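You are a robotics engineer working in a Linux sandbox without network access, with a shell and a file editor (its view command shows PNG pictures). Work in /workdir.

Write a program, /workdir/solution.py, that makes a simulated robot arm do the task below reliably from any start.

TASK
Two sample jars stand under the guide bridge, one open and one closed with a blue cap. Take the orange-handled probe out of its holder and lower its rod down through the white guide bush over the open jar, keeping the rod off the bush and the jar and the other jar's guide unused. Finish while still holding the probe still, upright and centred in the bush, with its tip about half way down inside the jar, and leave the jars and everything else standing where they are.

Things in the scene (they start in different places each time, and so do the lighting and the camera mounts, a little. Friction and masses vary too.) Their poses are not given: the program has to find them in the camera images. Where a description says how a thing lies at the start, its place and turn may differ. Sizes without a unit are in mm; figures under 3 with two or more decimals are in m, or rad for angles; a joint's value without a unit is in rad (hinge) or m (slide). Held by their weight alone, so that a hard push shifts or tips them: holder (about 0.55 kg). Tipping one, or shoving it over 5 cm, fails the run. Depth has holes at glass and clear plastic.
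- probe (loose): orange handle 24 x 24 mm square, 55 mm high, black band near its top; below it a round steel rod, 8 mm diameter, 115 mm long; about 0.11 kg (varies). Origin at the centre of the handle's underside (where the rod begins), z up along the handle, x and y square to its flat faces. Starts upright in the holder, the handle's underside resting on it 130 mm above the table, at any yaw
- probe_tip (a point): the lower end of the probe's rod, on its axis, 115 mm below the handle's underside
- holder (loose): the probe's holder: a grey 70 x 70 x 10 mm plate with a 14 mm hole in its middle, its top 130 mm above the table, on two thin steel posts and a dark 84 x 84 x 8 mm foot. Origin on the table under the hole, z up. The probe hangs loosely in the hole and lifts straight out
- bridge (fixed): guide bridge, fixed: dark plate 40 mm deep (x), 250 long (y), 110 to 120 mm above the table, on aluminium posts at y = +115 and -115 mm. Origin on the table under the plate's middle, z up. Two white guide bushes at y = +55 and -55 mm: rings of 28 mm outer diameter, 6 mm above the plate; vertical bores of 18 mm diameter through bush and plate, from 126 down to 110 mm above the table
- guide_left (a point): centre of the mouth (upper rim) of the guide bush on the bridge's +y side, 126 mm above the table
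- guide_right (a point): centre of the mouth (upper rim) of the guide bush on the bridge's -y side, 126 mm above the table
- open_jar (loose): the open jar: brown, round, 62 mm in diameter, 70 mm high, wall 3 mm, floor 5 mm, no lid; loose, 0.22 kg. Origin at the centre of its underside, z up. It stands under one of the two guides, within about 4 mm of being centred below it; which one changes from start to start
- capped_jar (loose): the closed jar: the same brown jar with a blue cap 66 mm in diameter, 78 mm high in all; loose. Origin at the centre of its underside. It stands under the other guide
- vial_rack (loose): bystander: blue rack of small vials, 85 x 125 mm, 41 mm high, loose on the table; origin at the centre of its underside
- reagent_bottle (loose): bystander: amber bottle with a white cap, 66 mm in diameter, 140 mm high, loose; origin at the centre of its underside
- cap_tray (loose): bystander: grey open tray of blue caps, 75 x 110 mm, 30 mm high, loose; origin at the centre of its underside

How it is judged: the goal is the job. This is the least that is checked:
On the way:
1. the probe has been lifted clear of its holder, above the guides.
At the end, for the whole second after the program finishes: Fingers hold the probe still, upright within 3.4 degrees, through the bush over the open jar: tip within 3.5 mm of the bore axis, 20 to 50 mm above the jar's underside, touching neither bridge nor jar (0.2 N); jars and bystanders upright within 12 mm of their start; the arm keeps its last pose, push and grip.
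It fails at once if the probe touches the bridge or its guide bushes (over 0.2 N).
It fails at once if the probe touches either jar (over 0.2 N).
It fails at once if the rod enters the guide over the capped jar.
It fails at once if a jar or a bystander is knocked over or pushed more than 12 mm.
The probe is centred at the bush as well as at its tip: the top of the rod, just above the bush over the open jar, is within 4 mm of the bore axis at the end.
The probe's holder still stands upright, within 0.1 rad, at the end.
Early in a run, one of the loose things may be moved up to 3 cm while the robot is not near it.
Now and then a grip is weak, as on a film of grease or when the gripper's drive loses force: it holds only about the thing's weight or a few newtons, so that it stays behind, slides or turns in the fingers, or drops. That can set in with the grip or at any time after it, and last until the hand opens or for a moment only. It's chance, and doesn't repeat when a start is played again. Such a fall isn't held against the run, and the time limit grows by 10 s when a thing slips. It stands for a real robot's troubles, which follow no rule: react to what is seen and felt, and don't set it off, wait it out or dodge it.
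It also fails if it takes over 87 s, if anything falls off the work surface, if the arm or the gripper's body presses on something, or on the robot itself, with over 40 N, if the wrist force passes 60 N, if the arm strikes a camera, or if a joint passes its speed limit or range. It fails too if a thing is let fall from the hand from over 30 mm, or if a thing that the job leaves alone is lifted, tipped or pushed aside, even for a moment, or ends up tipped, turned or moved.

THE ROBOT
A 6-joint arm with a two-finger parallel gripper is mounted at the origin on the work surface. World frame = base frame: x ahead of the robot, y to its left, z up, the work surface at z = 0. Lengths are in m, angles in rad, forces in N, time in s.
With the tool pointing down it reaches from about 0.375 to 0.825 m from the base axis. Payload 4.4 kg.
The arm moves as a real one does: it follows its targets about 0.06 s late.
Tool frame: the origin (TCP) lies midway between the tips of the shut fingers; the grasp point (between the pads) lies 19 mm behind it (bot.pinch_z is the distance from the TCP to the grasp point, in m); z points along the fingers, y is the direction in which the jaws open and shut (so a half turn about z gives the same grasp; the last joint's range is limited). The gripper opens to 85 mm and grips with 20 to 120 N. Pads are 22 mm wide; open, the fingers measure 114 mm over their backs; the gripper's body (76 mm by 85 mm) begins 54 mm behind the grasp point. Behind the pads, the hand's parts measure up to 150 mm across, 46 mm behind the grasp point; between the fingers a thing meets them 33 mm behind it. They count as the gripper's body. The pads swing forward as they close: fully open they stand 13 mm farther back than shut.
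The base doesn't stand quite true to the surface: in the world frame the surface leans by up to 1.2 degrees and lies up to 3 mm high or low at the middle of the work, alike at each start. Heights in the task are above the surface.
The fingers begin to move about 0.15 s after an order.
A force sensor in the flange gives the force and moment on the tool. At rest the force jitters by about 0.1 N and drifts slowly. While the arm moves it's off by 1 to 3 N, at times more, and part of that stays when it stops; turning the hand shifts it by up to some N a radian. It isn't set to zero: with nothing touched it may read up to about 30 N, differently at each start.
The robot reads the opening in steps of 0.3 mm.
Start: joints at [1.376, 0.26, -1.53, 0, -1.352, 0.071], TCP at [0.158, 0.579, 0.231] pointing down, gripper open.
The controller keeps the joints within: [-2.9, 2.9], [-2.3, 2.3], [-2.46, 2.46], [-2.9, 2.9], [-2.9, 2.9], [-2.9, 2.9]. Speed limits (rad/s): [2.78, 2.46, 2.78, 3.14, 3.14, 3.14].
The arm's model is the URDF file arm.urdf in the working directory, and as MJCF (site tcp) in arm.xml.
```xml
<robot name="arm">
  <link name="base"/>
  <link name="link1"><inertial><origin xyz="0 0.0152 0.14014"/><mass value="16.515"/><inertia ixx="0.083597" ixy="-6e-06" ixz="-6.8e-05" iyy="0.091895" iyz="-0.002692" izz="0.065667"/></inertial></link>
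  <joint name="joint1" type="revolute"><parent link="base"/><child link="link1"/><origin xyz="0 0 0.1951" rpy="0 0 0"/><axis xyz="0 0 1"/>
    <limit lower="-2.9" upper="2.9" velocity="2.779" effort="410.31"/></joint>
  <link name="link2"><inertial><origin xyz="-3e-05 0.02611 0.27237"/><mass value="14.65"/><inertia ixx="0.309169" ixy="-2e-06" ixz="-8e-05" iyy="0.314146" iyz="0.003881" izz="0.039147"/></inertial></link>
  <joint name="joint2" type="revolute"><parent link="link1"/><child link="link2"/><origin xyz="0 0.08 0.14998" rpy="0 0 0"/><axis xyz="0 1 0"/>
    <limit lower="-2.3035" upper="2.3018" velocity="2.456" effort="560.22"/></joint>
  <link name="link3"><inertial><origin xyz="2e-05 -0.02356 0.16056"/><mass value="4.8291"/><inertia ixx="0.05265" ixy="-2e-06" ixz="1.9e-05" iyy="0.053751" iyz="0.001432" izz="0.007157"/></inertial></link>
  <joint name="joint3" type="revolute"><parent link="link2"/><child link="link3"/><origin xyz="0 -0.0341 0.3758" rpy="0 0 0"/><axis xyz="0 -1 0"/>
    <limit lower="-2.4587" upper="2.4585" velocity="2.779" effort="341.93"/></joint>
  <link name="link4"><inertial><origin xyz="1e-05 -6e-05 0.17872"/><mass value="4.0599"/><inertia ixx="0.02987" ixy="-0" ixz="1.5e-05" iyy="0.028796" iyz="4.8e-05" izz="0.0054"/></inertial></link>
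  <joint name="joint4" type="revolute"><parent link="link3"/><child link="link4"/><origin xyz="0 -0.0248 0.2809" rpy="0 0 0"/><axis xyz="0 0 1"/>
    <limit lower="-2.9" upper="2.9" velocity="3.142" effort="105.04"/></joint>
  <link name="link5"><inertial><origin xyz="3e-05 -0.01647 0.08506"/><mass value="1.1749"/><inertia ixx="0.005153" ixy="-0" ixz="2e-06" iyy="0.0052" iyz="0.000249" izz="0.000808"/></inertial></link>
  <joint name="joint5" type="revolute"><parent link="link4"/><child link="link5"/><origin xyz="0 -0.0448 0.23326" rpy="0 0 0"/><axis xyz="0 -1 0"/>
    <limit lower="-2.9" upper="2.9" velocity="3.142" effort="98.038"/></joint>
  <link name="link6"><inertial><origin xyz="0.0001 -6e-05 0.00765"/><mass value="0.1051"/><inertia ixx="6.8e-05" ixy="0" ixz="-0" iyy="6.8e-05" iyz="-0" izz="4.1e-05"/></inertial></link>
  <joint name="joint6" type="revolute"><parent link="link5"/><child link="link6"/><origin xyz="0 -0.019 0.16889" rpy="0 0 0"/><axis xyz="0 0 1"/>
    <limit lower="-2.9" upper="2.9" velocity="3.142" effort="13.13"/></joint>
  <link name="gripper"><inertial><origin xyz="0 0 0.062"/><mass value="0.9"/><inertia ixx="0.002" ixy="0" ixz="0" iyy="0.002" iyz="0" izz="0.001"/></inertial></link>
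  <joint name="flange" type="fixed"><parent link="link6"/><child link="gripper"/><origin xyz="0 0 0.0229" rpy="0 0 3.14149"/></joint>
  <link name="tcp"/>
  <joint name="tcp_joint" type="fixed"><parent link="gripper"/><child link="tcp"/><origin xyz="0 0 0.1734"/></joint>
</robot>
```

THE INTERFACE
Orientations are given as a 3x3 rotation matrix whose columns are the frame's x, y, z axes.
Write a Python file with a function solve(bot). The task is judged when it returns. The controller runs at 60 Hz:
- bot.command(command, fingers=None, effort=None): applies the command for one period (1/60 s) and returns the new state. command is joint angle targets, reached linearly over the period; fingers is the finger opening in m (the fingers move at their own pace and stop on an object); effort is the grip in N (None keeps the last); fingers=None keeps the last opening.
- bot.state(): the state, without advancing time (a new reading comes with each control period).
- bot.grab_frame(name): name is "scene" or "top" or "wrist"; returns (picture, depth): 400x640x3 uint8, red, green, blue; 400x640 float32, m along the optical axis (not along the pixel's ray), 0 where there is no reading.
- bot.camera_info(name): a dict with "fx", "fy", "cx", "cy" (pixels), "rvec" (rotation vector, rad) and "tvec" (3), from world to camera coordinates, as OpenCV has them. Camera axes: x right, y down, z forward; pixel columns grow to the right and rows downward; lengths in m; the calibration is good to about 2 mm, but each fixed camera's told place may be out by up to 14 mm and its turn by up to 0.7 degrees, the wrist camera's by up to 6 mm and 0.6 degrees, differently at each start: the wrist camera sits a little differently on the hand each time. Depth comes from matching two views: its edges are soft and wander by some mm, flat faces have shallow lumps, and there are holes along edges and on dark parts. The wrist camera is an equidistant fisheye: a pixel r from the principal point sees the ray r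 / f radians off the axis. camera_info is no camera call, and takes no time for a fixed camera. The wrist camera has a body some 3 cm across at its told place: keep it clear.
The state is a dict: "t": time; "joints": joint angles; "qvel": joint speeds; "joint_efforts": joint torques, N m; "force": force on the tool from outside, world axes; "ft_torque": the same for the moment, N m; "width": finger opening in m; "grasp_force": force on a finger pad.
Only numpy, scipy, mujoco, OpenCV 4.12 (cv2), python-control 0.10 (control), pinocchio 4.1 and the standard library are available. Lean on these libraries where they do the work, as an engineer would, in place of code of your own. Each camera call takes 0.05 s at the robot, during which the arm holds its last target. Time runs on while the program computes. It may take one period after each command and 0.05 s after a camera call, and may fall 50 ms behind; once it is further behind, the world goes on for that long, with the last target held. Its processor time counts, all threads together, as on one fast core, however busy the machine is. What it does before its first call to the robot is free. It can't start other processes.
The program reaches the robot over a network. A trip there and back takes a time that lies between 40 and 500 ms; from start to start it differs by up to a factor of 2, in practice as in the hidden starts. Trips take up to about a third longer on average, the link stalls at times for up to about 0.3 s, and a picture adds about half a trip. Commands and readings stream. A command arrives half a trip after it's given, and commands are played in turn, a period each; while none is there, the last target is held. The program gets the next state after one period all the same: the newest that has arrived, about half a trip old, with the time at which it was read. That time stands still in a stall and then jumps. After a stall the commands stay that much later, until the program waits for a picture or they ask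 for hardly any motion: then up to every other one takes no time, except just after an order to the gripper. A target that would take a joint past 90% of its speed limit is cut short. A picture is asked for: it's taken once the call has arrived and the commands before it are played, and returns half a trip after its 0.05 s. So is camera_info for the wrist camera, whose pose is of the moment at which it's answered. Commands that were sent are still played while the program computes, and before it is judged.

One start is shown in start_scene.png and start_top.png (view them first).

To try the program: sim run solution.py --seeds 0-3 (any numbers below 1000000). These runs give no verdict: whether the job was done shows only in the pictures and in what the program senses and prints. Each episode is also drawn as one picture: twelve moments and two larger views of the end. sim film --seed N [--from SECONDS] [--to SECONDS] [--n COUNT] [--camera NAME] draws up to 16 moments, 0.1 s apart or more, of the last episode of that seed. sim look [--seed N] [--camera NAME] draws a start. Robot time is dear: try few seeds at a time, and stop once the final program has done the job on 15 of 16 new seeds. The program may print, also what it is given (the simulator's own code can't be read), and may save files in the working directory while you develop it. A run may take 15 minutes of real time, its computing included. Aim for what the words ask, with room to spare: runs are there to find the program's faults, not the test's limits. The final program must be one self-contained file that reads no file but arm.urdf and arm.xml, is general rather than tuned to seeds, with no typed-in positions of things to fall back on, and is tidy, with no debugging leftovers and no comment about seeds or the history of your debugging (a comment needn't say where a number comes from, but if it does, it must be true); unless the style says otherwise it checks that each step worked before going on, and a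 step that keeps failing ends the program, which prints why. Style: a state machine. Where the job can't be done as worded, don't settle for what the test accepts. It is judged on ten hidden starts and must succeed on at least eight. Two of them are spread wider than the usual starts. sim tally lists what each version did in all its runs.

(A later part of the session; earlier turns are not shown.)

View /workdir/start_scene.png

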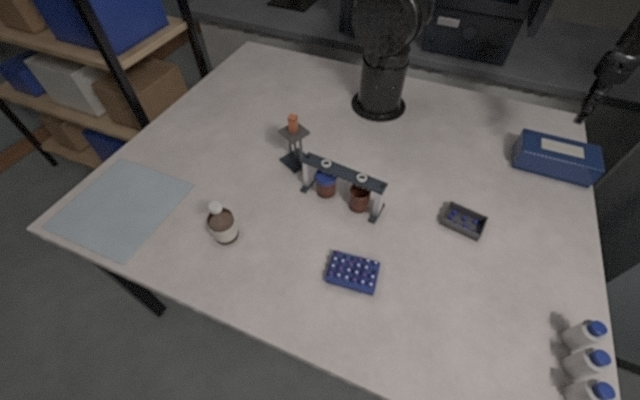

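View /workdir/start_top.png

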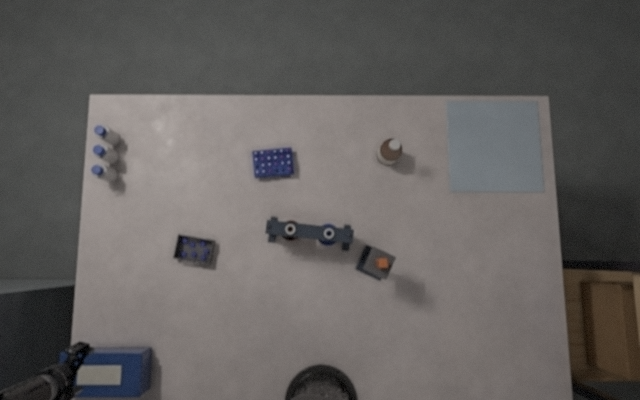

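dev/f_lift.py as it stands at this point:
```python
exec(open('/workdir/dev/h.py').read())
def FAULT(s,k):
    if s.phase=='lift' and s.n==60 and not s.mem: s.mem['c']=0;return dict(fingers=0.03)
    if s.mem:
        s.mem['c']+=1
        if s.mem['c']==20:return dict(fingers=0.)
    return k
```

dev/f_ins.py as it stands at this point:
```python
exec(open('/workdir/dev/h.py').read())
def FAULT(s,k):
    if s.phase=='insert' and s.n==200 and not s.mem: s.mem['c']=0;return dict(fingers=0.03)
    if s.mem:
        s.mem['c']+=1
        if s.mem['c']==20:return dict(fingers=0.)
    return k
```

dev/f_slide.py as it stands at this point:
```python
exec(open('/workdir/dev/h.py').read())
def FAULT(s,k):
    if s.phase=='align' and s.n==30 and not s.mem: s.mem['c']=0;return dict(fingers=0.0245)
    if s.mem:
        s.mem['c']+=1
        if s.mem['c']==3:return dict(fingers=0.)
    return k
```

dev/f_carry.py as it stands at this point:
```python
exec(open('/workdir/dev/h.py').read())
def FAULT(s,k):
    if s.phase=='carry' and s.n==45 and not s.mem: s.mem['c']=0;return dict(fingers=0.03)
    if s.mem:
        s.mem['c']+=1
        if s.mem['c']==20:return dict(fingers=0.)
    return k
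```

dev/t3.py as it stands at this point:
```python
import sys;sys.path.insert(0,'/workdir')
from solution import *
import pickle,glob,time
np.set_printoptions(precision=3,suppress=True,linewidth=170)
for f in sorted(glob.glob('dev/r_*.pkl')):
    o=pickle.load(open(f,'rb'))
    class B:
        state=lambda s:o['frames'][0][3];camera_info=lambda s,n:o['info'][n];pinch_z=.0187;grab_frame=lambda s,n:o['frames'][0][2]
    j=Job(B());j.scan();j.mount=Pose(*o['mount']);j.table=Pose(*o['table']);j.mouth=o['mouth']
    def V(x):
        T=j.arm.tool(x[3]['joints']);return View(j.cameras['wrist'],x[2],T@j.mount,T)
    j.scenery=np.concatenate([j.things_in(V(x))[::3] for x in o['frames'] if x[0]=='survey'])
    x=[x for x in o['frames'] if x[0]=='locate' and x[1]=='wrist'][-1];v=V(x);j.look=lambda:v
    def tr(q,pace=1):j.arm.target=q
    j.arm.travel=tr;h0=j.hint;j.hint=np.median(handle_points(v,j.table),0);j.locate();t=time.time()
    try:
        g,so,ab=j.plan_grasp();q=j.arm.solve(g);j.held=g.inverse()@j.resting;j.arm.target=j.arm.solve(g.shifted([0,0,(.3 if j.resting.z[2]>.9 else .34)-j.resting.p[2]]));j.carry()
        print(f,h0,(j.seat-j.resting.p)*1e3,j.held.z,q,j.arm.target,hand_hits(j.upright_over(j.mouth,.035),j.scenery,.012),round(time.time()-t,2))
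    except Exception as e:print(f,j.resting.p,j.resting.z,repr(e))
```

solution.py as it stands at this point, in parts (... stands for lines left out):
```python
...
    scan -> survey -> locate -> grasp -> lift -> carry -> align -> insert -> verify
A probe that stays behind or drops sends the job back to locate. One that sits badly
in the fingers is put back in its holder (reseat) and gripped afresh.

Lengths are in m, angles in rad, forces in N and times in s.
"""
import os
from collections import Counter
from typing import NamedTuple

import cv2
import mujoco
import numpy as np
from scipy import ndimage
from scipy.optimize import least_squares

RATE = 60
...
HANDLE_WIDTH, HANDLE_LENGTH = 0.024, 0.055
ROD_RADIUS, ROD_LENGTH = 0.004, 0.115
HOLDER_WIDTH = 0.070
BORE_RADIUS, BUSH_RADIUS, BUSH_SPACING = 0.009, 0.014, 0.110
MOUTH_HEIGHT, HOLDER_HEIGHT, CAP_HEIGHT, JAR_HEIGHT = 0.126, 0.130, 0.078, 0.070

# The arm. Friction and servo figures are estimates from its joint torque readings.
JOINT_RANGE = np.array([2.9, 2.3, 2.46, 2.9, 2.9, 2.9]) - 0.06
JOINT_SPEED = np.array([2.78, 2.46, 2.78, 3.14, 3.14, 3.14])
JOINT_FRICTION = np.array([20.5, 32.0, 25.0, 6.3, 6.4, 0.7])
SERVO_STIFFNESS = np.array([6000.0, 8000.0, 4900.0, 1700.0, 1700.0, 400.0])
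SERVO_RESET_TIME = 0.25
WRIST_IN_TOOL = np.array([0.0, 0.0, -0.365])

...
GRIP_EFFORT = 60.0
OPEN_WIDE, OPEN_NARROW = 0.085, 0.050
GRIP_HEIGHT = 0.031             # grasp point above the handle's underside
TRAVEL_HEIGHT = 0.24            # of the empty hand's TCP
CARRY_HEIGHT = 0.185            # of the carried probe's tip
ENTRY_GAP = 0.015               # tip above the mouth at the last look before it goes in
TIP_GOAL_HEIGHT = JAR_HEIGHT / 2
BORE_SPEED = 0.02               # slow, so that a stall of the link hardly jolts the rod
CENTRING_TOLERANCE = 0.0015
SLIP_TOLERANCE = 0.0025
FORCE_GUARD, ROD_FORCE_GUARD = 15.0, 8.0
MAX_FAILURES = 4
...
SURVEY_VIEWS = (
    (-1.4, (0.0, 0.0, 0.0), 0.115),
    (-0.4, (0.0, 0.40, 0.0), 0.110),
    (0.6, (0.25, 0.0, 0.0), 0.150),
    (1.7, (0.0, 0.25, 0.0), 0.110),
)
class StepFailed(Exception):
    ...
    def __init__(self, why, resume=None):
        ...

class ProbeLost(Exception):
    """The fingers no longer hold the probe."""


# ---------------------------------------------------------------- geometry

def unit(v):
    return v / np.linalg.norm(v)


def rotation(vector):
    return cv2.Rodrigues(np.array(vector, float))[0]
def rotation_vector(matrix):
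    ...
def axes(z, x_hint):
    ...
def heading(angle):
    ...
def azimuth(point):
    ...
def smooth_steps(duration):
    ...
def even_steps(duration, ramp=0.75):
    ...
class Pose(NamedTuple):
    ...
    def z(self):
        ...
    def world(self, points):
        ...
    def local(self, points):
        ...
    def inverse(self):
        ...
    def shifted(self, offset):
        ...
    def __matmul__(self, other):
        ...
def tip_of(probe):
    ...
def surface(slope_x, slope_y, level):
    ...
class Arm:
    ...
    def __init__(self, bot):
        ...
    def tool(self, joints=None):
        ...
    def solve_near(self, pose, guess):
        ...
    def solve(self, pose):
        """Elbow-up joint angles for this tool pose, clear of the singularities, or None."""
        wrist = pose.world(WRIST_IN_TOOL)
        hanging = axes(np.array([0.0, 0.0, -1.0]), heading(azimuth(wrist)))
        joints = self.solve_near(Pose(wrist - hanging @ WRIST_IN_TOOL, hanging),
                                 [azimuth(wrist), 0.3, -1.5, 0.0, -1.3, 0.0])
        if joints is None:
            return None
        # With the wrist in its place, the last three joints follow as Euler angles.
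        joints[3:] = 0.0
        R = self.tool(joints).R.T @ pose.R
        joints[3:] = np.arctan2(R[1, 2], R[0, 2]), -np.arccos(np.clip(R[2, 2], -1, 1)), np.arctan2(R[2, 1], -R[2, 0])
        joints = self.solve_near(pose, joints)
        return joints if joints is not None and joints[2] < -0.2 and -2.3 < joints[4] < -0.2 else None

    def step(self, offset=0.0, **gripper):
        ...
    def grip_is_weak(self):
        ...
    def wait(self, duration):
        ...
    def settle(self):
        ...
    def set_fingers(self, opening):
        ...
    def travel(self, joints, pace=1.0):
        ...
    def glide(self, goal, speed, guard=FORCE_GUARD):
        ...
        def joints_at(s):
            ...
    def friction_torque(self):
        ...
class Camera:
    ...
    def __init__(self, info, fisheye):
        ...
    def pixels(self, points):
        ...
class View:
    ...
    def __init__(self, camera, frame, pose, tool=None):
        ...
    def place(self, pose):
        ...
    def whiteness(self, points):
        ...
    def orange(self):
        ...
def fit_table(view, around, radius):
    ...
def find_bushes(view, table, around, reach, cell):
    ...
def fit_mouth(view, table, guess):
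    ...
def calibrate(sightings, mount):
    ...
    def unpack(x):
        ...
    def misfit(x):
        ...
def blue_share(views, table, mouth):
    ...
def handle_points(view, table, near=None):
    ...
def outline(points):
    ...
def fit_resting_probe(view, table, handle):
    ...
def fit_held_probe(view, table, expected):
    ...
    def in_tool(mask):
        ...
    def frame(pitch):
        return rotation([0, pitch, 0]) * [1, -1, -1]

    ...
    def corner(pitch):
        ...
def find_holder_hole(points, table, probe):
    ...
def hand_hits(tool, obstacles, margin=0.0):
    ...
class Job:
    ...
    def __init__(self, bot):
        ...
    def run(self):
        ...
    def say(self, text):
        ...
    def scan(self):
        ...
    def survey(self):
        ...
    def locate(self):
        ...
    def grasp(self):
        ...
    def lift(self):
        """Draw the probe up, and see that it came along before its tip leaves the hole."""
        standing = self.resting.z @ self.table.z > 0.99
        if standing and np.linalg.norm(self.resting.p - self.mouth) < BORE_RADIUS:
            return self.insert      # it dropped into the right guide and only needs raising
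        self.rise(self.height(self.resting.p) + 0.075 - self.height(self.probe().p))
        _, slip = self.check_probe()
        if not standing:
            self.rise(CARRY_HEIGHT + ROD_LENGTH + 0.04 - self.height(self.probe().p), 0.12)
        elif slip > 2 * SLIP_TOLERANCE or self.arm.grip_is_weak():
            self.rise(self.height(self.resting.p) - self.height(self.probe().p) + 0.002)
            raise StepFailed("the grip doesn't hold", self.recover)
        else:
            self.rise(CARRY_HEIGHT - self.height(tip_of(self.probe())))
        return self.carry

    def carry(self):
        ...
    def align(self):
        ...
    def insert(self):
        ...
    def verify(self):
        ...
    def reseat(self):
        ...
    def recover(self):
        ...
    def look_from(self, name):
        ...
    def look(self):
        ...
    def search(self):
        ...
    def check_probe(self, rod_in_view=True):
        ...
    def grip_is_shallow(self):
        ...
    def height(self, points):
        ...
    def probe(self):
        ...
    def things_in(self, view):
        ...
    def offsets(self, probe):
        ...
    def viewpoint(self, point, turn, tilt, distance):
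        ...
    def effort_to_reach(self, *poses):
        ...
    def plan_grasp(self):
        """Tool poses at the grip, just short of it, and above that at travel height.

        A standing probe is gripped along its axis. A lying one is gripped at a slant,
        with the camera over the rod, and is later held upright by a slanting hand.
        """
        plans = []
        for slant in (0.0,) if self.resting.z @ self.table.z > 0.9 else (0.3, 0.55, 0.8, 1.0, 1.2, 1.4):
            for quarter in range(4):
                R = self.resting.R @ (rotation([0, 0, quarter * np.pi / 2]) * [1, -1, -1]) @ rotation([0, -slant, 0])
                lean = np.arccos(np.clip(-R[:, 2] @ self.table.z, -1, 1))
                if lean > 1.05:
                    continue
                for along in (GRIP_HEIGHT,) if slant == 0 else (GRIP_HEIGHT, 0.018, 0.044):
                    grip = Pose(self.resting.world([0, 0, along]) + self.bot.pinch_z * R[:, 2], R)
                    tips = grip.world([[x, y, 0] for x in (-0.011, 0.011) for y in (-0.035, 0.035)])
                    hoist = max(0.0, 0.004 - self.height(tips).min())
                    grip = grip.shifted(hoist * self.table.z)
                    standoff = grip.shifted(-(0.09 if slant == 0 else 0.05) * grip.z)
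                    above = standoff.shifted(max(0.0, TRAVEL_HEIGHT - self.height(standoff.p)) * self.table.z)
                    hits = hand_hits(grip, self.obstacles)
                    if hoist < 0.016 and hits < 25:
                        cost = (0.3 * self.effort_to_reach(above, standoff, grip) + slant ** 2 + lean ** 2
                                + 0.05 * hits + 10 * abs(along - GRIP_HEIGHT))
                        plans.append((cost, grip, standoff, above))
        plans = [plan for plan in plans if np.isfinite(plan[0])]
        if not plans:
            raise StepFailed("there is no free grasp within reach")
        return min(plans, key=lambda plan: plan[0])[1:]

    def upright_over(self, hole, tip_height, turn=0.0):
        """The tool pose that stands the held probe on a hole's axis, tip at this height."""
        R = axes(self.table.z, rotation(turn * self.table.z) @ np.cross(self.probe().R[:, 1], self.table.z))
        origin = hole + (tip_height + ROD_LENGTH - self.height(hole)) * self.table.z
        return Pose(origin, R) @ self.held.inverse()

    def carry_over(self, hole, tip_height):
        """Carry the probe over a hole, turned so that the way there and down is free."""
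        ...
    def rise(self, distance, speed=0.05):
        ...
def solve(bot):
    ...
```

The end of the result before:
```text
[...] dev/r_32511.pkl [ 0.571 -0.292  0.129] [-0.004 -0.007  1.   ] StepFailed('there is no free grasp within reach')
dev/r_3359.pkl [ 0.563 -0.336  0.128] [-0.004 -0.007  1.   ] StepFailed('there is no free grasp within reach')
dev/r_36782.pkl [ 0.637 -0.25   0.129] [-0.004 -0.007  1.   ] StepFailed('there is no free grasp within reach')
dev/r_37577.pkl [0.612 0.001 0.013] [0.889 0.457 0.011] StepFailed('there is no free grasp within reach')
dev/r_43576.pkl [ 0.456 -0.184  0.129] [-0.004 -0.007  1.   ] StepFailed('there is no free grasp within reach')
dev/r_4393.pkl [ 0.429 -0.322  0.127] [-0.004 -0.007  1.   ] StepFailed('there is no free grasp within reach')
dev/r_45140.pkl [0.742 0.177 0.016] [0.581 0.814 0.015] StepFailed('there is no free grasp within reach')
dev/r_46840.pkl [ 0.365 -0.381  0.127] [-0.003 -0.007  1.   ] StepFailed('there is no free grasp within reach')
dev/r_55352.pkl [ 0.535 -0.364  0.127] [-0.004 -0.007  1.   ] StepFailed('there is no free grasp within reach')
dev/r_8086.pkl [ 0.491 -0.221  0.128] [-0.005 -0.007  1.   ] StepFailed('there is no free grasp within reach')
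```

```bash
cd /workdir; python - <<'E'
s=open('solution.py').read()
s=s.replace("        joints[3:] = np.arctan2(R[1, 2], R[0, 2]), -np.arccos(np.clip(R[2, 2], -1, 1)), np.arctan2(R[2, 1], -R[2, 0])","        joints[3:] = azimuth(-R[:, 2]), -np.arccos(np.clip(R[2, 2], -1, 1)), -azimuth(R[2])")
s=s.replace("# With the wrist in its place, the last three joints follow as Euler angles.","# With the wrist in its place, Euler angles give a first guess at the last three joints.")
open('solution.py','w').write(s)
E
python dev/t3.py
```

```text
dev/r_11345.pkl [ 0.473 -0.239  0.173] [-0.517 -0.373  0.926] [-0. -0. -1.] [-0.41   0.136 -1.857  0.009 -1.148 -0.155] [ 0.265  0.32  -1.292  0.006 -1.524 -0.516] 0 0.02
dev/r_13099.pkl [ 0.431 -0.154  0.179] [0. 0. 0.] [-0.841 -0.    -0.54 ] [ 0.537  0.791 -1.412 -0.316 -1.416  2.656] [-0.024  1.108 -0.375  0.929 -2.186  1.232] 0 0.03
dev/r_22688.pkl [ 0.434 -0.297  0.165] [-1.01  -0.055  0.721] [-0. -0. -1.] [-0.527  0.144 -1.849  0.009 -1.149 -0.226] [ 0.091  0.286 -1.335  0.007 -1.516 -0.236] 0 0.02
dev/r_24393.pkl [ 0.573 -0.303  0.18 ] [-1.316  0.807 -0.189] [ 0. -0. -1.] [-0.417  0.447 -1.476  0.009 -1.219  0.383] [ 0.191  0.128 -1.518  0.007 -1.491  0.742] 0 0.03
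dev/r_25646.pkl [ 0.461 -0.109  0.182] [0.043 0.559 0.225] [ 0. -0. -1.] [-0.158 -0.003 -2.002  0.009 -1.14   0.94 ] [ 0.177  0.002 -1.65   0.007 -1.484  0.933] 0 0.03
dev/r_26507.pkl [ 0.456 -0.243  0.169] [0. 0. 0.] [-0.841 -0.    -0.54 ] [ 0.248  1.142 -0.808 -0.181 -1.723  2.815] [-0.582 -0.004 -1.879  0.958 -1.618  1.175] 0 0.04
dev/r_32511.pkl [ 0.565 -0.289  0.158] [-1.173  0.762 -0.024] [-0.  0. -1.] [-0.411  0.434 -1.493  0.009 -1.214  0.695] [ 0.339  0.385 -1.212  0.006 -1.539  0.696] 0 0.03
dev/r_3359.pkl [ 0.56  -0.337  0.182] [-1.346  0.694  1.374] [-0.  0. -1.] [-0.478  0.471 -1.445  0.009 -1.225 -0.096] [ 0.568 -0.062 -1.71   0.004 -1.486  0.278] 0 0.02
dev/r_36782.pkl [ 0.623 -0.244  0.169] [ 0.917 -0.321  0.63 ] [-0.  0. -1.] [-0.315  0.544 -1.343  0.008 -1.254  1.007] [ 0.046  0.18  -1.461  0.007 -1.497  1.018] 0 0.02
dev/r_37577.pkl [ 0.515 -0.284  0.184] [0. 0. 0.] [-0.985 -0.    -0.17 ] [ 0.116  0.715 -1.394 -0.051 -1.186  2.804] [-0.7    0.126 -2.019  1.212 -1.802  0.92 ] 1 0.03
dev/r_43576.pkl [ 0.444 -0.183  0.168] [-0.669  0.565  0.17 ] [ 0.  0. -1.] [-0.302  0.059 -1.938  0.009 -1.142 -0.161] [ 0.074  0.161 -1.482  0.007 -1.495 -0.171] 0 0.03
dev/r_4393.pkl [ 0.426 -0.317  0.156] [-0.772  1.344  0.828] [-0. -0. -1.] [-0.57   0.177 -1.813  0.009 -1.152  0.016] [ 0.17   0.18  -1.46   0.007 -1.497 -0.686] 0 0.02
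dev/r_45140.pkl [0.742 0.177 0.016] [0.581 0.814 0.015] StepFailed("the probe can't be held upright there")
dev/r_46840.pkl [ 0.377 -0.369  0.171] [-0.886  0.75   0.718] [ 0.  0. -1.] [-0.731  0.155 -1.839  0.009 -1.15   0.445] [ 0.01  -0.02  -1.672  0.007 -1.486  0.448] 0 0.03
dev/r_55352.pkl [ 0.523 -0.34   0.165] [-0.106  0.776  1.933] [ 0.  0. -1.] [-0.536  0.451 -1.474  0.008 -1.217  0.184] [ 0.406  0.437 -1.142  0.005 -1.556  0.883] 0 0.03
dev/r_8086.pkl [ 0.49  -0.227  0.177] [-0.565  0.758  1.467] [ 0.  0. -1.] [-0.35   0.178 -1.812  0.009 -1.15   0.289] [ 0.522 -0.003 -1.653  0.004 -1.484  0.297] 0 0.03
```

```bash
cd /workdir; sed "s/dev\/r_\*/dev\/r_45140/" dev/t3.py > dev/t4.py; cat >> dev/t4.py <<'E'
print(j.held,q,j.arm.target,j.arm.solve(ab))
E
python dev/t4.py
```

```text
dev/r_45140.pkl [0.742 0.177 0.016] [0.581 0.814 0.015] StepFailed("the probe can't be held upright there")
Pose(p=array([ 0.028,  0.   , -0.001]), R=array([[ 0.17 ,  0.   , -0.985],
       [-0.   , -1.   ,  0.   ],
       [-0.985, -0.   , -0.17 ]])) [ 0.361  1.079 -0.804 -0.108 -1.377  2.581] None [ 0.366  0.999 -0.475 -0.108 -1.784  2.542]
```

```bash
cd /workdir; sed -i 's/self.rise(CARRY_HEIGHT + ROD_LENGTH + 0.04 - self.height(self.probe().p), 0.12)/self.rise(TRAVEL_HEIGHT - self.height(self.arm.tool().p), 0.12)/' solution.py
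sim run dev/f_carry.py --seeds 15-16 | grep -v 'printed'; sim run dev/f_lift.py --seeds 17 | grep -v 'printed'; sim run dev/f_ins.py --seeds 18 | grep -v 'printed'; sim run dev/f_slide.py --seeds 19 | grep -v 'printed'
cat > dev/f_weak.py <<'E'
exec(open('/workdir/dev/h.py').read())
_a=S['Job'].align
def align(self):
    if not hasattr(self,'once'):
        self.once=1;raise S['StepFailed']('pretend weak',self.reseat)
    return _a(self)
S['Job'].align=align
E
sim run dev/f_weak.py --seeds 20 | grep -v 'printed'
```

```text
seed 15: ran (41.83 s, 0.41 s of it while the program computed)
  peaks (forces smoothed over 0.04 s; joint_speed as a share of its limit): {'wrist_N': 13.25, 'joint_speed': 0.52}
    [ 12.8 s] open guide at [0.4485 0.0507 0.1272]; the views agree within 0.5 mm
    [ 30.0 s] carry failed: the fingers closed on nothing
    [ 34.4 s] grasp failed: there is no free grasp within reach
    [ 36.9 s] grasp failed: there is no free grasp within reach
    [ 38.6 s] grasp failed: there is no free grasp within reach
    [ 40.3 s] grasp failed: there is no free grasp within reach
    [ 40.3 s] giving up: grasp failed 4 times
    key 37577 scan@0.2 survey@0.7 locate@12.8 grasp@15.4 lift@21.4 carry@28.4 recover@30.0 locate@32.2 grasp@34.4 recover@34.4 locate@34.9 grasp@36.9 recover@36.9 locate@37.1 grasp@38.6 recover@38.6 locate@38.8 grasp@40.3
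    (x-0.2 z12.0 tip-0.4 F59)
    blue [0.91, 0.0] normal [-0.0038 -0.0072  1.    ] lvl 0.0015 mount [ 0.0738 -0.0086 -0.1383] max off in bore 0.00
seed 16: ran (37.76 s, 0.53 s of it while the program computed)
  peaks (forces smoothed over 0.04 s; joint_speed as a share of its limit): {'wrist_N': 12.88, 'joint_speed': 0.52}
    [ 11.6 s] open guide at [0.6657 0.0766 0.1274]; the views agree within 0.7 mm
    [ 27.5 s] carry failed: the fingers closed on nothing
    [ 31.3 s] grasp failed: there is no free grasp within reach
    [ 33.0 s] grasp failed: there is no free grasp within reach
    [ 34.6 s] grasp failed: there is no free grasp within reach
    [ 36.2 s] grasp failed: there is no free grasp within reach
    [ 36.2 s] giving up: grasp failed 4 times
    key 43774 scan@0.1 survey@0.7 locate@11.6 grasp@14.3 lift@19.7 carry@26.0 recover@27.5 locate@28.9 grasp@31.3 recover@31.3 locate@31.6 grasp@33.0 recover@33.0 locate@33.2 grasp@34.6 recover@34.6 locate@34.8 grasp@36.2
    (x-0.0 z12.1 tip-0.2 F58)
    blue [0.87, 0.0] normal [-0.0038 -0.0072  1.    ] lvl 0.0010 mount [ 0.0784 -0.0121 -0.137 ] max off in bore 0.00
seed 15 drawn, picture: /workdir/pics/film_26_15.png
seed 16 drawn, picture: /workdir/pics/film_26_16.png
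2 run
seed 17: ran (59.41 s, 0.4 s of it while the program computed)
  peaks (forces smoothed over 0.04 s; joint_speed as a share of its limit): {'wrist_N': 12.79, 'joint_speed': 0.52}
    [ 13.1 s] open guide at [0.6254 0.0148 0.1276]; the views agree within 0.5 mm
    [ 24.9 s] the probe's tip has moved 41.3 mm in the hand
    [ 26.8 s] lift failed: the grip doesn't hold
    [ 57.9 s] done: tip 34.9 mm above the table and 0.2 mm off the axis
    key 45465 scan@0.1 survey@0.6 locate@13.1 grasp@15.9 lift@21.3 recover@26.8 locate@30.1 grasp@32.3 lift@37.8 carry@44.1 align@46.2 insert@49.4 verify@54.1 insert@54.5 verify@57.5
    (x-0.2 z53.6 tip0.0 F59) (x-0.5 z11.5 tip-1.0 F59) (x-0.5 z11.5 tip-0.4 F59) m[-0.2 -0.2 -0.1] (x-0.4 z11.6 tip-0.5 F59) m[-0.2  0.2 -0.2] (x-0.4 z11.5 tip-0.6 F59) (x-0.5 z11.6 tip-0.5 F59)
    blue [0.92, 0.0] normal [-0.0037 -0.0069  1.    ] lvl 0.0011 mount [ 0.0724 -0.0123 -0.1386] max off in bore 0.93
seed 17 drawn, picture: /workdir/pics/film_27_17.png
1 run
seed 18: ran (59.99 s, 0.42 s of it while the program computed)
  peaks (forces smoothed over 0.04 s; joint_speed as a share of its limit): {'wrist_N': 13.74, 'joint_speed': 0.52}
    [ 13.0 s] open guide at [0.4937 0.2341 0.1286]; the views agree within 0.6 mm
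    [ 37.3 s] insert failed: the fingers closed on nothing
    [ 51.0 s] insert failed: the hand met something on its way
    [ 52.6 s] verify failed: the tip is too deep
    [ 54.9 s] insert failed: the hand met something on its way
    [ 55.3 s] verify failed: the tip is too deep
    [ 58.4 s] done: tip 35.1 mm above the table and 0.1 mm off the axis
    key 33995 scan@0.1 survey@0.6 locate@13.0 grasp@15.4 lift@20.7 carry@27.4 align@29.7 insert@33.2 recover@37.3 locate@40.5 grasp@44.7 lift@50.1 insert@50.1 verify@51.0 insert@52.6 verify@54.9 insert@55.3 verify@57.6
    (x-0.4 z11.8 tip-0.4 F59) (x-0.4 z11.8 tip-0.6 F59) m[ 0.2 -0.3  0.2] (x-0.4 z11.8 tip-0.8 F59) m[-0.1 -0.1  0.1] (x-0.7 z11.8 tip-0.7 F60) (x-0.8 z11.8 tip-1.1 F59) (x-0.5 z11.8 tip0.4 F59)
    blue [0.0, 0.96] normal [-0.0041 -0.0073  1.    ] lvl 0.0012 mount [ 0.0793 -0.0146 -0.1374] max off in bore 3.98
seed 18 drawn, picture: /workdir/pics/film_28_18.png
1 run
seed 19: ran (40.83 s, 0.29 s of it while the program computed)
  peaks (forces smoothed over 0.04 s; joint_speed as a share of its limit): {'wrist_N': 14.16, 'joint_speed': 0.52}
    [ 10.9 s] open guide at [0.6015 0.0908 0.1278]; the views agree within 0.7 mm
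    [ 28.3 s] align failed: the grip faltered
    [ 39.4 s] done: tip 34.8 mm above the table and 0.2 mm off the axis
    key 24210 scan@0.1 survey@0.4 locate@10.9 grasp@13.3 lift@18.5 carry@24.5 align@26.7 align@28.3 insert@31.3 verify@35.9 insert@36.2 verify@39.1
    (x-0.2 z11.8 tip0.1 F58) (x-0.2 z11.9 tip-0.8 F58) m[-0.  -0.3 -0.5] (x-0.2 z13.4 tip-0.7 F61) m[-0.1 -0.2 -0.1] (x-0.1 z13.4 tip-0.5 F61) m[ 0.  -0.1  0.2] (x-0.2 z13.3 tip-0.4 F61) (x-0.0 z13.4 tip0.6 F61)
    blue [0.8, 0.0] normal [-0.0035 -0.0074  1.    ] lvl 0.0011 mount [ 0.0785 -0.011  -0.1411] max off in bore 0.93
seed 19 drawn, picture: /workdir/pics/film_29_19.png
1 run
seed 20: ran (75.41 s, 0.45 s of it while the program computed)
  peaks (forces smoothed over 0.04 s; joint_speed as a share of its limit): {'wrist_N': 13.79, 'joint_speed': 0.52}
    [ 13.2 s] open guide at [0.5998 0.0979 0.1281]; the views agree within 0.4 mm
    [ 30.5 s] align failed: pretend weak
    [ 73.9 s] done: tip 34.9 mm above the table and 0.0 mm off the axis
    key 2617 scan@0.1 survey@0.7 locate@13.2 grasp@16.0 lift@21.5 carry@28.3 align@30.5 reseat@30.5 recover@42.2 locate@46.0 grasp@48.3 lift@53.5 carry@59.9 align@62.0 insert@65.3 verify@70.1 insert@70.5 verify@73.4
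    (x0.0 z11.9 tip-0.0 F59) (x0.0 z12.0 tip-0.2 F59) (x0.1 z11.9 tip-0.2 F59) (x-0.6 z12.1 tip-0.4 F58) (x-0.6 z12.0 tip-0.7 F58) m[-0.  -0.1  0.1] (x-0.5 z11.9 tip-0.9 F58) m[ 0.  -0.   0.1] (x-0.5 z12.1 tip-0.3 F58) (x-0.7 z12.1 tip-1.7 F58)
    blue [0.0, 0.91] normal [-0.0037 -0.0074  1.    ] lvl 0.0015 mount [ 0.0748 -0.0139 -0.1393] max off in bore 0.98
seed 20 drawn, picture: /workdir/pics/film_30_20.png
1 run
```

```bash
cd /workdir; python - <<'E'
s=open('solution.py').read()
def R(a,b):
    global s
    assert a in s,a
    s=s.replace(a,b)
def between(a,b,new):
    global s
    i=s.index(a);j=s.index(b,i);s=s[:i]+new+s[j:]
R('''            return self.insert      # it dropped into the right guide and only needs raising
''','''            # It dropped into the right guide and only needs raising.
            self.arm.glide(self.upright_over(self.mouth, TIP_GOAL_HEIGHT), BORE_SPEED, guard=None)
            return self.verify
''')
between('''        with the camera over the rod''','''    def upright_over''','''        with the camera over the rod, and is later held upright by a slanting hand.
        Where the last joint's range demands it, the jaws come in askew and turn it.
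        """
        if self.resting.z @ self.table.z > 0.9:
            choices = product(range(4), [0.0], [0.0], [GRIP_HEIGHT])
        else:
            choices = product(range(4), (0.3, 0.55, 0.8, 1.0, 1.2, 1.4), (0.0, -0.17, 0.17, -0.34, 0.34),
                              (GRIP_HEIGHT, 0.018))
        obstacles = self.obstacles[np.linalg.norm(self.obstacles - self.resting.p, axis=1) < 0.45]
        best, best_cost = None, np.inf
        for quarter, slant, skew, along in choices:
            R = (rotation(skew * self.table.z) @ self.resting.R @ rotation([0, 0, quarter * np.pi / 2])
                 @ HALF_TURN_X @ rotation([0, -slant, 0]))
            lean = np.arccos(np.clip(-R[:, 2] @ self.table.z, -1, 1))
            grip = Pose(self.resting.world([0, 0, along]) + self.bot.pinch_z * R[:, 2], R)
            finger_tips = grip.world(list(product((-0.011, 0.011), (-0.035, 0.035), [0.0])))
            hoist = max(0.0, 0.004 - self.height(finger_tips).min())
            cost = slant ** 2 + lean ** 2 + 3 * abs(skew) + 10 * abs(along - GRIP_HEIGHT)
            if lean > 1.05 or hoist > 0.016 or cost > best_cost:
                continue
            grip = grip.shifted(hoist * self.table.z)
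            hits = hand_hits(grip, obstacles)
            if hits > 20:
                continue
            standoff = grip.shifted(-(0.05 if slant else 0.09) * grip.z)
            above = standoff.shifted(max(0.0, TRAVEL_HEIGHT - self.height(standoff.p)) * self.table.z)
            cost += 0.05 * hits + 0.3 * self.effort_to_reach(above, standoff, grip)
            if cost < best_cost:
                best, best_cost = (grip, standoff, above), cost
        if best is None:
            raise StepFailed("there is no free grasp within reach")
        return best

''')
R("from collections import Counter\n","from collections import Counter\nfrom itertools import product\n")
R("def unit(v):","HALF_TURN_X = np.diag([1.0, -1.0, -1.0])\n\n\ndef unit(v):")
R("rotation([0, pitch, 0]) * [1, -1, -1]","rotation([0, pitch, 0]) @ HALF_TURN_X")
R("2.9, 2.9]) - 0.06","2.9, 2.9]) - 0.04")
open('solution.py','w').write(s)
s=open('dev/t3.py').read()
s=s.replace("(.3 if j.resting.z[2]>.9 else .34)","(.3 if j.resting.z[2]>.9 else .25)")
open('dev/t3.py','w').write(s)
E
python dev/t3.py | grep '37577\|43774\|45140\|26507\|13099\|Fail\|Error'
sim run dev/f_carry.py --seeds 15-16 | grep -v 'printed';sim run dev/f_carry.py --seeds 12-13 | grep -v 'printed'; sim run dev/f_ins.py --seeds 18 | grep -v 'printed'
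```

```text
dev/r_13099.pkl [ 0.431 -0.154  0.179] [0. 0. 0.] [-0.841 -0.    -0.54 ] [ 0.537  0.791 -1.412 -0.316 -1.416  2.656] [ 0.673  1.062 -0.634 -0.808 -2.06  -1.024] 0 0.06
dev/r_26507.pkl [ 0.456 -0.243  0.169] [0. 0. 0.] [-0.841 -0.    -0.54 ] [ 0.248  1.142 -0.808 -0.181 -1.723  2.815] [-0.582 -0.004 -1.879  0.958 -1.618  1.175] 0 0.08
dev/r_37577.pkl [0.513 0.024 0.013] [-0.108  0.994  0.008] StepFailed('there is no free grasp within reach')
dev/r_43774.pkl [ 0.675 -0.196  0.177] [0. 0. 0.] [-0.97   0.169 -0.172] [ 0.092  0.973 -0.966  0.032 -1.359 -2.836] [ 0.59   0.197 -2.163 -1.679 -1.218 -0.61 ] 1 0.09
dev/r_45140.pkl [ 0.653 -0.276  0.18 ] [0. 0. 0.] [-0.985  0.    -0.17 ] [ 0.361  1.079 -0.804 -0.108 -1.377  2.581] [ 0.92   0.689 -1.48  -1.223 -1.755 -0.902] 0 0.11
seed 15: ran (42.03 s, 0.5 s of it while the program computed)
  peaks (forces smoothed over 0.04 s; joint_speed as a share of its limit): {'wrist_N': 12.69, 'joint_speed': 0.52}
    [ 12.9 s] open guide at [0.4484 0.0507 0.1271]; the views agree within 0.6 mm
    [ 30.1 s] carry failed: the fingers closed on nothing
    [ 34.7 s] grasp failed: there is no free grasp within reach
    [ 36.9 s] grasp failed: there is no free grasp within reach
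    [ 38.6 s] grasp failed: there is no free grasp within reach
    [ 40.5 s] grasp failed: there is no free grasp within reach
    [ 40.5 s] giving up: grasp failed 4 times
    key 37577 scan@0.1 survey@0.7 locate@12.9 grasp@15.5 lift@21.6 carry@28.5 recover@30.1 locate@32.3 grasp@34.7 recover@34.7 locate@34.9 grasp@36.9 recover@36.9 locate@37.1 grasp@38.6 recover@38.6 locate@38.8 grasp@40.5
    (x-0.3 z12.1 tip-0.5 F59)
    blue [0.91, 0.0] normal [-0.0038 -0.0071  1.    ] lvl 0.0015 mount [ 0.0738 -0.0087 -0.1383] max off in bore 0.00
seed 16: ran (70.05 s, 0.57 s of it while the program computed)
  peaks (forces smoothed over 0.04 s; joint_speed as a share of its limit): {'wrist_N': 22.95, 'joint_speed': 0.52}
    [ 11.5 s] open guide at [0.6658 0.0766 0.128 ]; the views agree within 0.4 mm
    [ 21.5 s] lift failed: the fingers closed on nothing
    [ 42.5 s] carry failed: the fingers closed on nothing
    [ 59.9 s] the probe's tip has moved 4.9 mm in the hand
    [ 66.9 s] align failed: the probe can't be made out between the fingers
    [ 67.7 s] align failed: the probe can't be made out between the fingers
    [ 68.1 s] align failed: the probe can't be made out between the fingers
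    [ 68.5 s] align failed: the probe can't be made out between the fingers
    [ 68.5 s] giving up: align failed 4 times
    key 43774 scan@0.1 survey@0.6 locate@11.5 grasp@14.1 lift@19.6 recover@21.5 locate@25.1 grasp@29.4 lift@34.5 carry@40.9 recover@42.5 locate@43.9 grasp@46.8 lift@56.4 carry@62.5 align@66.5 align@66.9 align@67.7 align@68.1
    (x-0.2 z12.1 tip-0.5 F59) (x20.3 z-1.6 tip133.7 F59) none none none none
    blue [0.87, 0.0] normal [-0.0038 -0.0072  1.    ] lvl 0.0015 mount [ 0.0785 -0.0121 -0.1374] max off in bore 0.00
seed 15 drawn, picture: /workdir/pics/film_32_15.png
seed 16 drawn, picture: /workdir/pics/film_32_16.png
2 run
seed 12: ran (60.63 s, 0.35 s of it while the program computed)
  peaks (forces smoothed over 0.04 s; joint_speed as a share of its limit): {'wrist_N': 14.8, 'joint_speed': 0.52}
    [ 11.2 s] open guide at [0.4848 0.0193 0.1268]; the views agree within 0.5 mm
    [ 26.3 s] carry failed: the fingers closed on nothing
    [ 41.4 s] the probe's tip has moved 25.3 mm in the hand
    [ 59.1 s] done: tip 34.9 mm above the table and 0.2 mm off the axis
    key 26507 scan@0.1 survey@0.5 locate@11.2 grasp@13.6 lift@18.9 carry@24.8 recover@26.3 locate@28.4 grasp@30.7 lift@38.5 carry@43.9 align@48.1 insert@51.1 verify@55.7 insert@56.0 verify@58.9
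    (x-0.1 z12.1 tip-0.4 F59) (x13.9 z14.1 tip96.0 F58) (x13.6 z13.6 tip95.9 F58) (x13.6 z13.7 tip96.0 F58) (x13.6 z13.7 tip96.2 F58) (x13.6 z13.7 tip95.8 F58)
    blue [0.94, 0.0] normal [-0.0036 -0.0073  1.    ] lvl 0.0015 mount [ 0.0737 -0.0137 -0.1369] max off in bore 0.90
seed 13: ran (35.14 s, 0.33 s of it while the program computed)
  peaks (forces smoothed over 0.04 s; joint_speed as a share of its limit): {'wrist_N': 10.93, 'joint_speed': 0.52}
    [ 10.2 s] open guide at [0.6147 0.2578 0.1301]; the views agree within 0.3 mm
    [ 25.6 s] carry failed: the fingers closed on nothing
    [ 29.4 s] grasp failed: there is no free grasp within reach
    [ 30.7 s] grasp failed: there is no free grasp within reach
    [ 32.3 s] grasp failed: there is no free grasp within reach
    [ 33.7 s] grasp failed: there is no free grasp within reach
    [ 33.7 s] giving up: grasp failed 4 times
    key 45140 scan@0.1 survey@0.5 locate@10.2 grasp@12.5 lift@17.7 carry@24.0 recover@25.6 locate@27.3 grasp@29.4 recover@29.4 locate@29.6 grasp@30.7 recover@30.7 locate@30.9 grasp@32.3 recover@32.3 locate@32.5 grasp@33.7
    (x-0.0 z11.9 tip-0.1 F59)
    blue [0.0, 0.81] normal [-0.004  -0.0072  1.    ] lvl 0.0021 mount [ 0.0767 -0.016  -0.139 ] max off in bore 0.00
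seed 12 drawn, picture: /workdir/pics/film_34_12.png
seed 13 drawn, picture: /workdir/pics/film_34_13.png
2 run
seed 18: ran (53.78 s, 0.44 s of it while the program computed)
  peaks (forces smoothed over 0.04 s; joint_speed as a share of its limit): {'wrist_N': 12.91, 'joint_speed': 0.52}
    [ 13.1 s] open guide at [0.4937 0.2341 0.1286]; the views agree within 0.6 mm
    [ 37.3 s] insert failed: the fingers closed on nothing
    [ 52.2 s] done: tip 35.6 mm above the table and 0.2 mm off the axis
    key 33995 scan@0.1 survey@0.6 locate@13.1 grasp@15.6 lift@21.1 carry@27.8 align@30.1 insert@33.2 recover@37.3 locate@40.5 grasp@44.1 lift@49.5 verify@51.9
    (x-0.4 z11.8 tip-0.3 F59) (x-0.3 z11.8 tip-0.3 F59) m[ 0.2 -0.2  0. ] (x-0.3 z11.9 tip-0.3 F59) m[-0.   0.   0.3] (x-0.5 z11.9 tip-0.4 F59)
    blue [0.0, 0.96] normal [-0.0041 -0.0072  1.    ] lvl 0.0013 mount [ 0.0793 -0.0147 -0.1375] max off in bore 0.61
seed 18 drawn, picture: /workdir/pics/film_35_18.png
1 run
```

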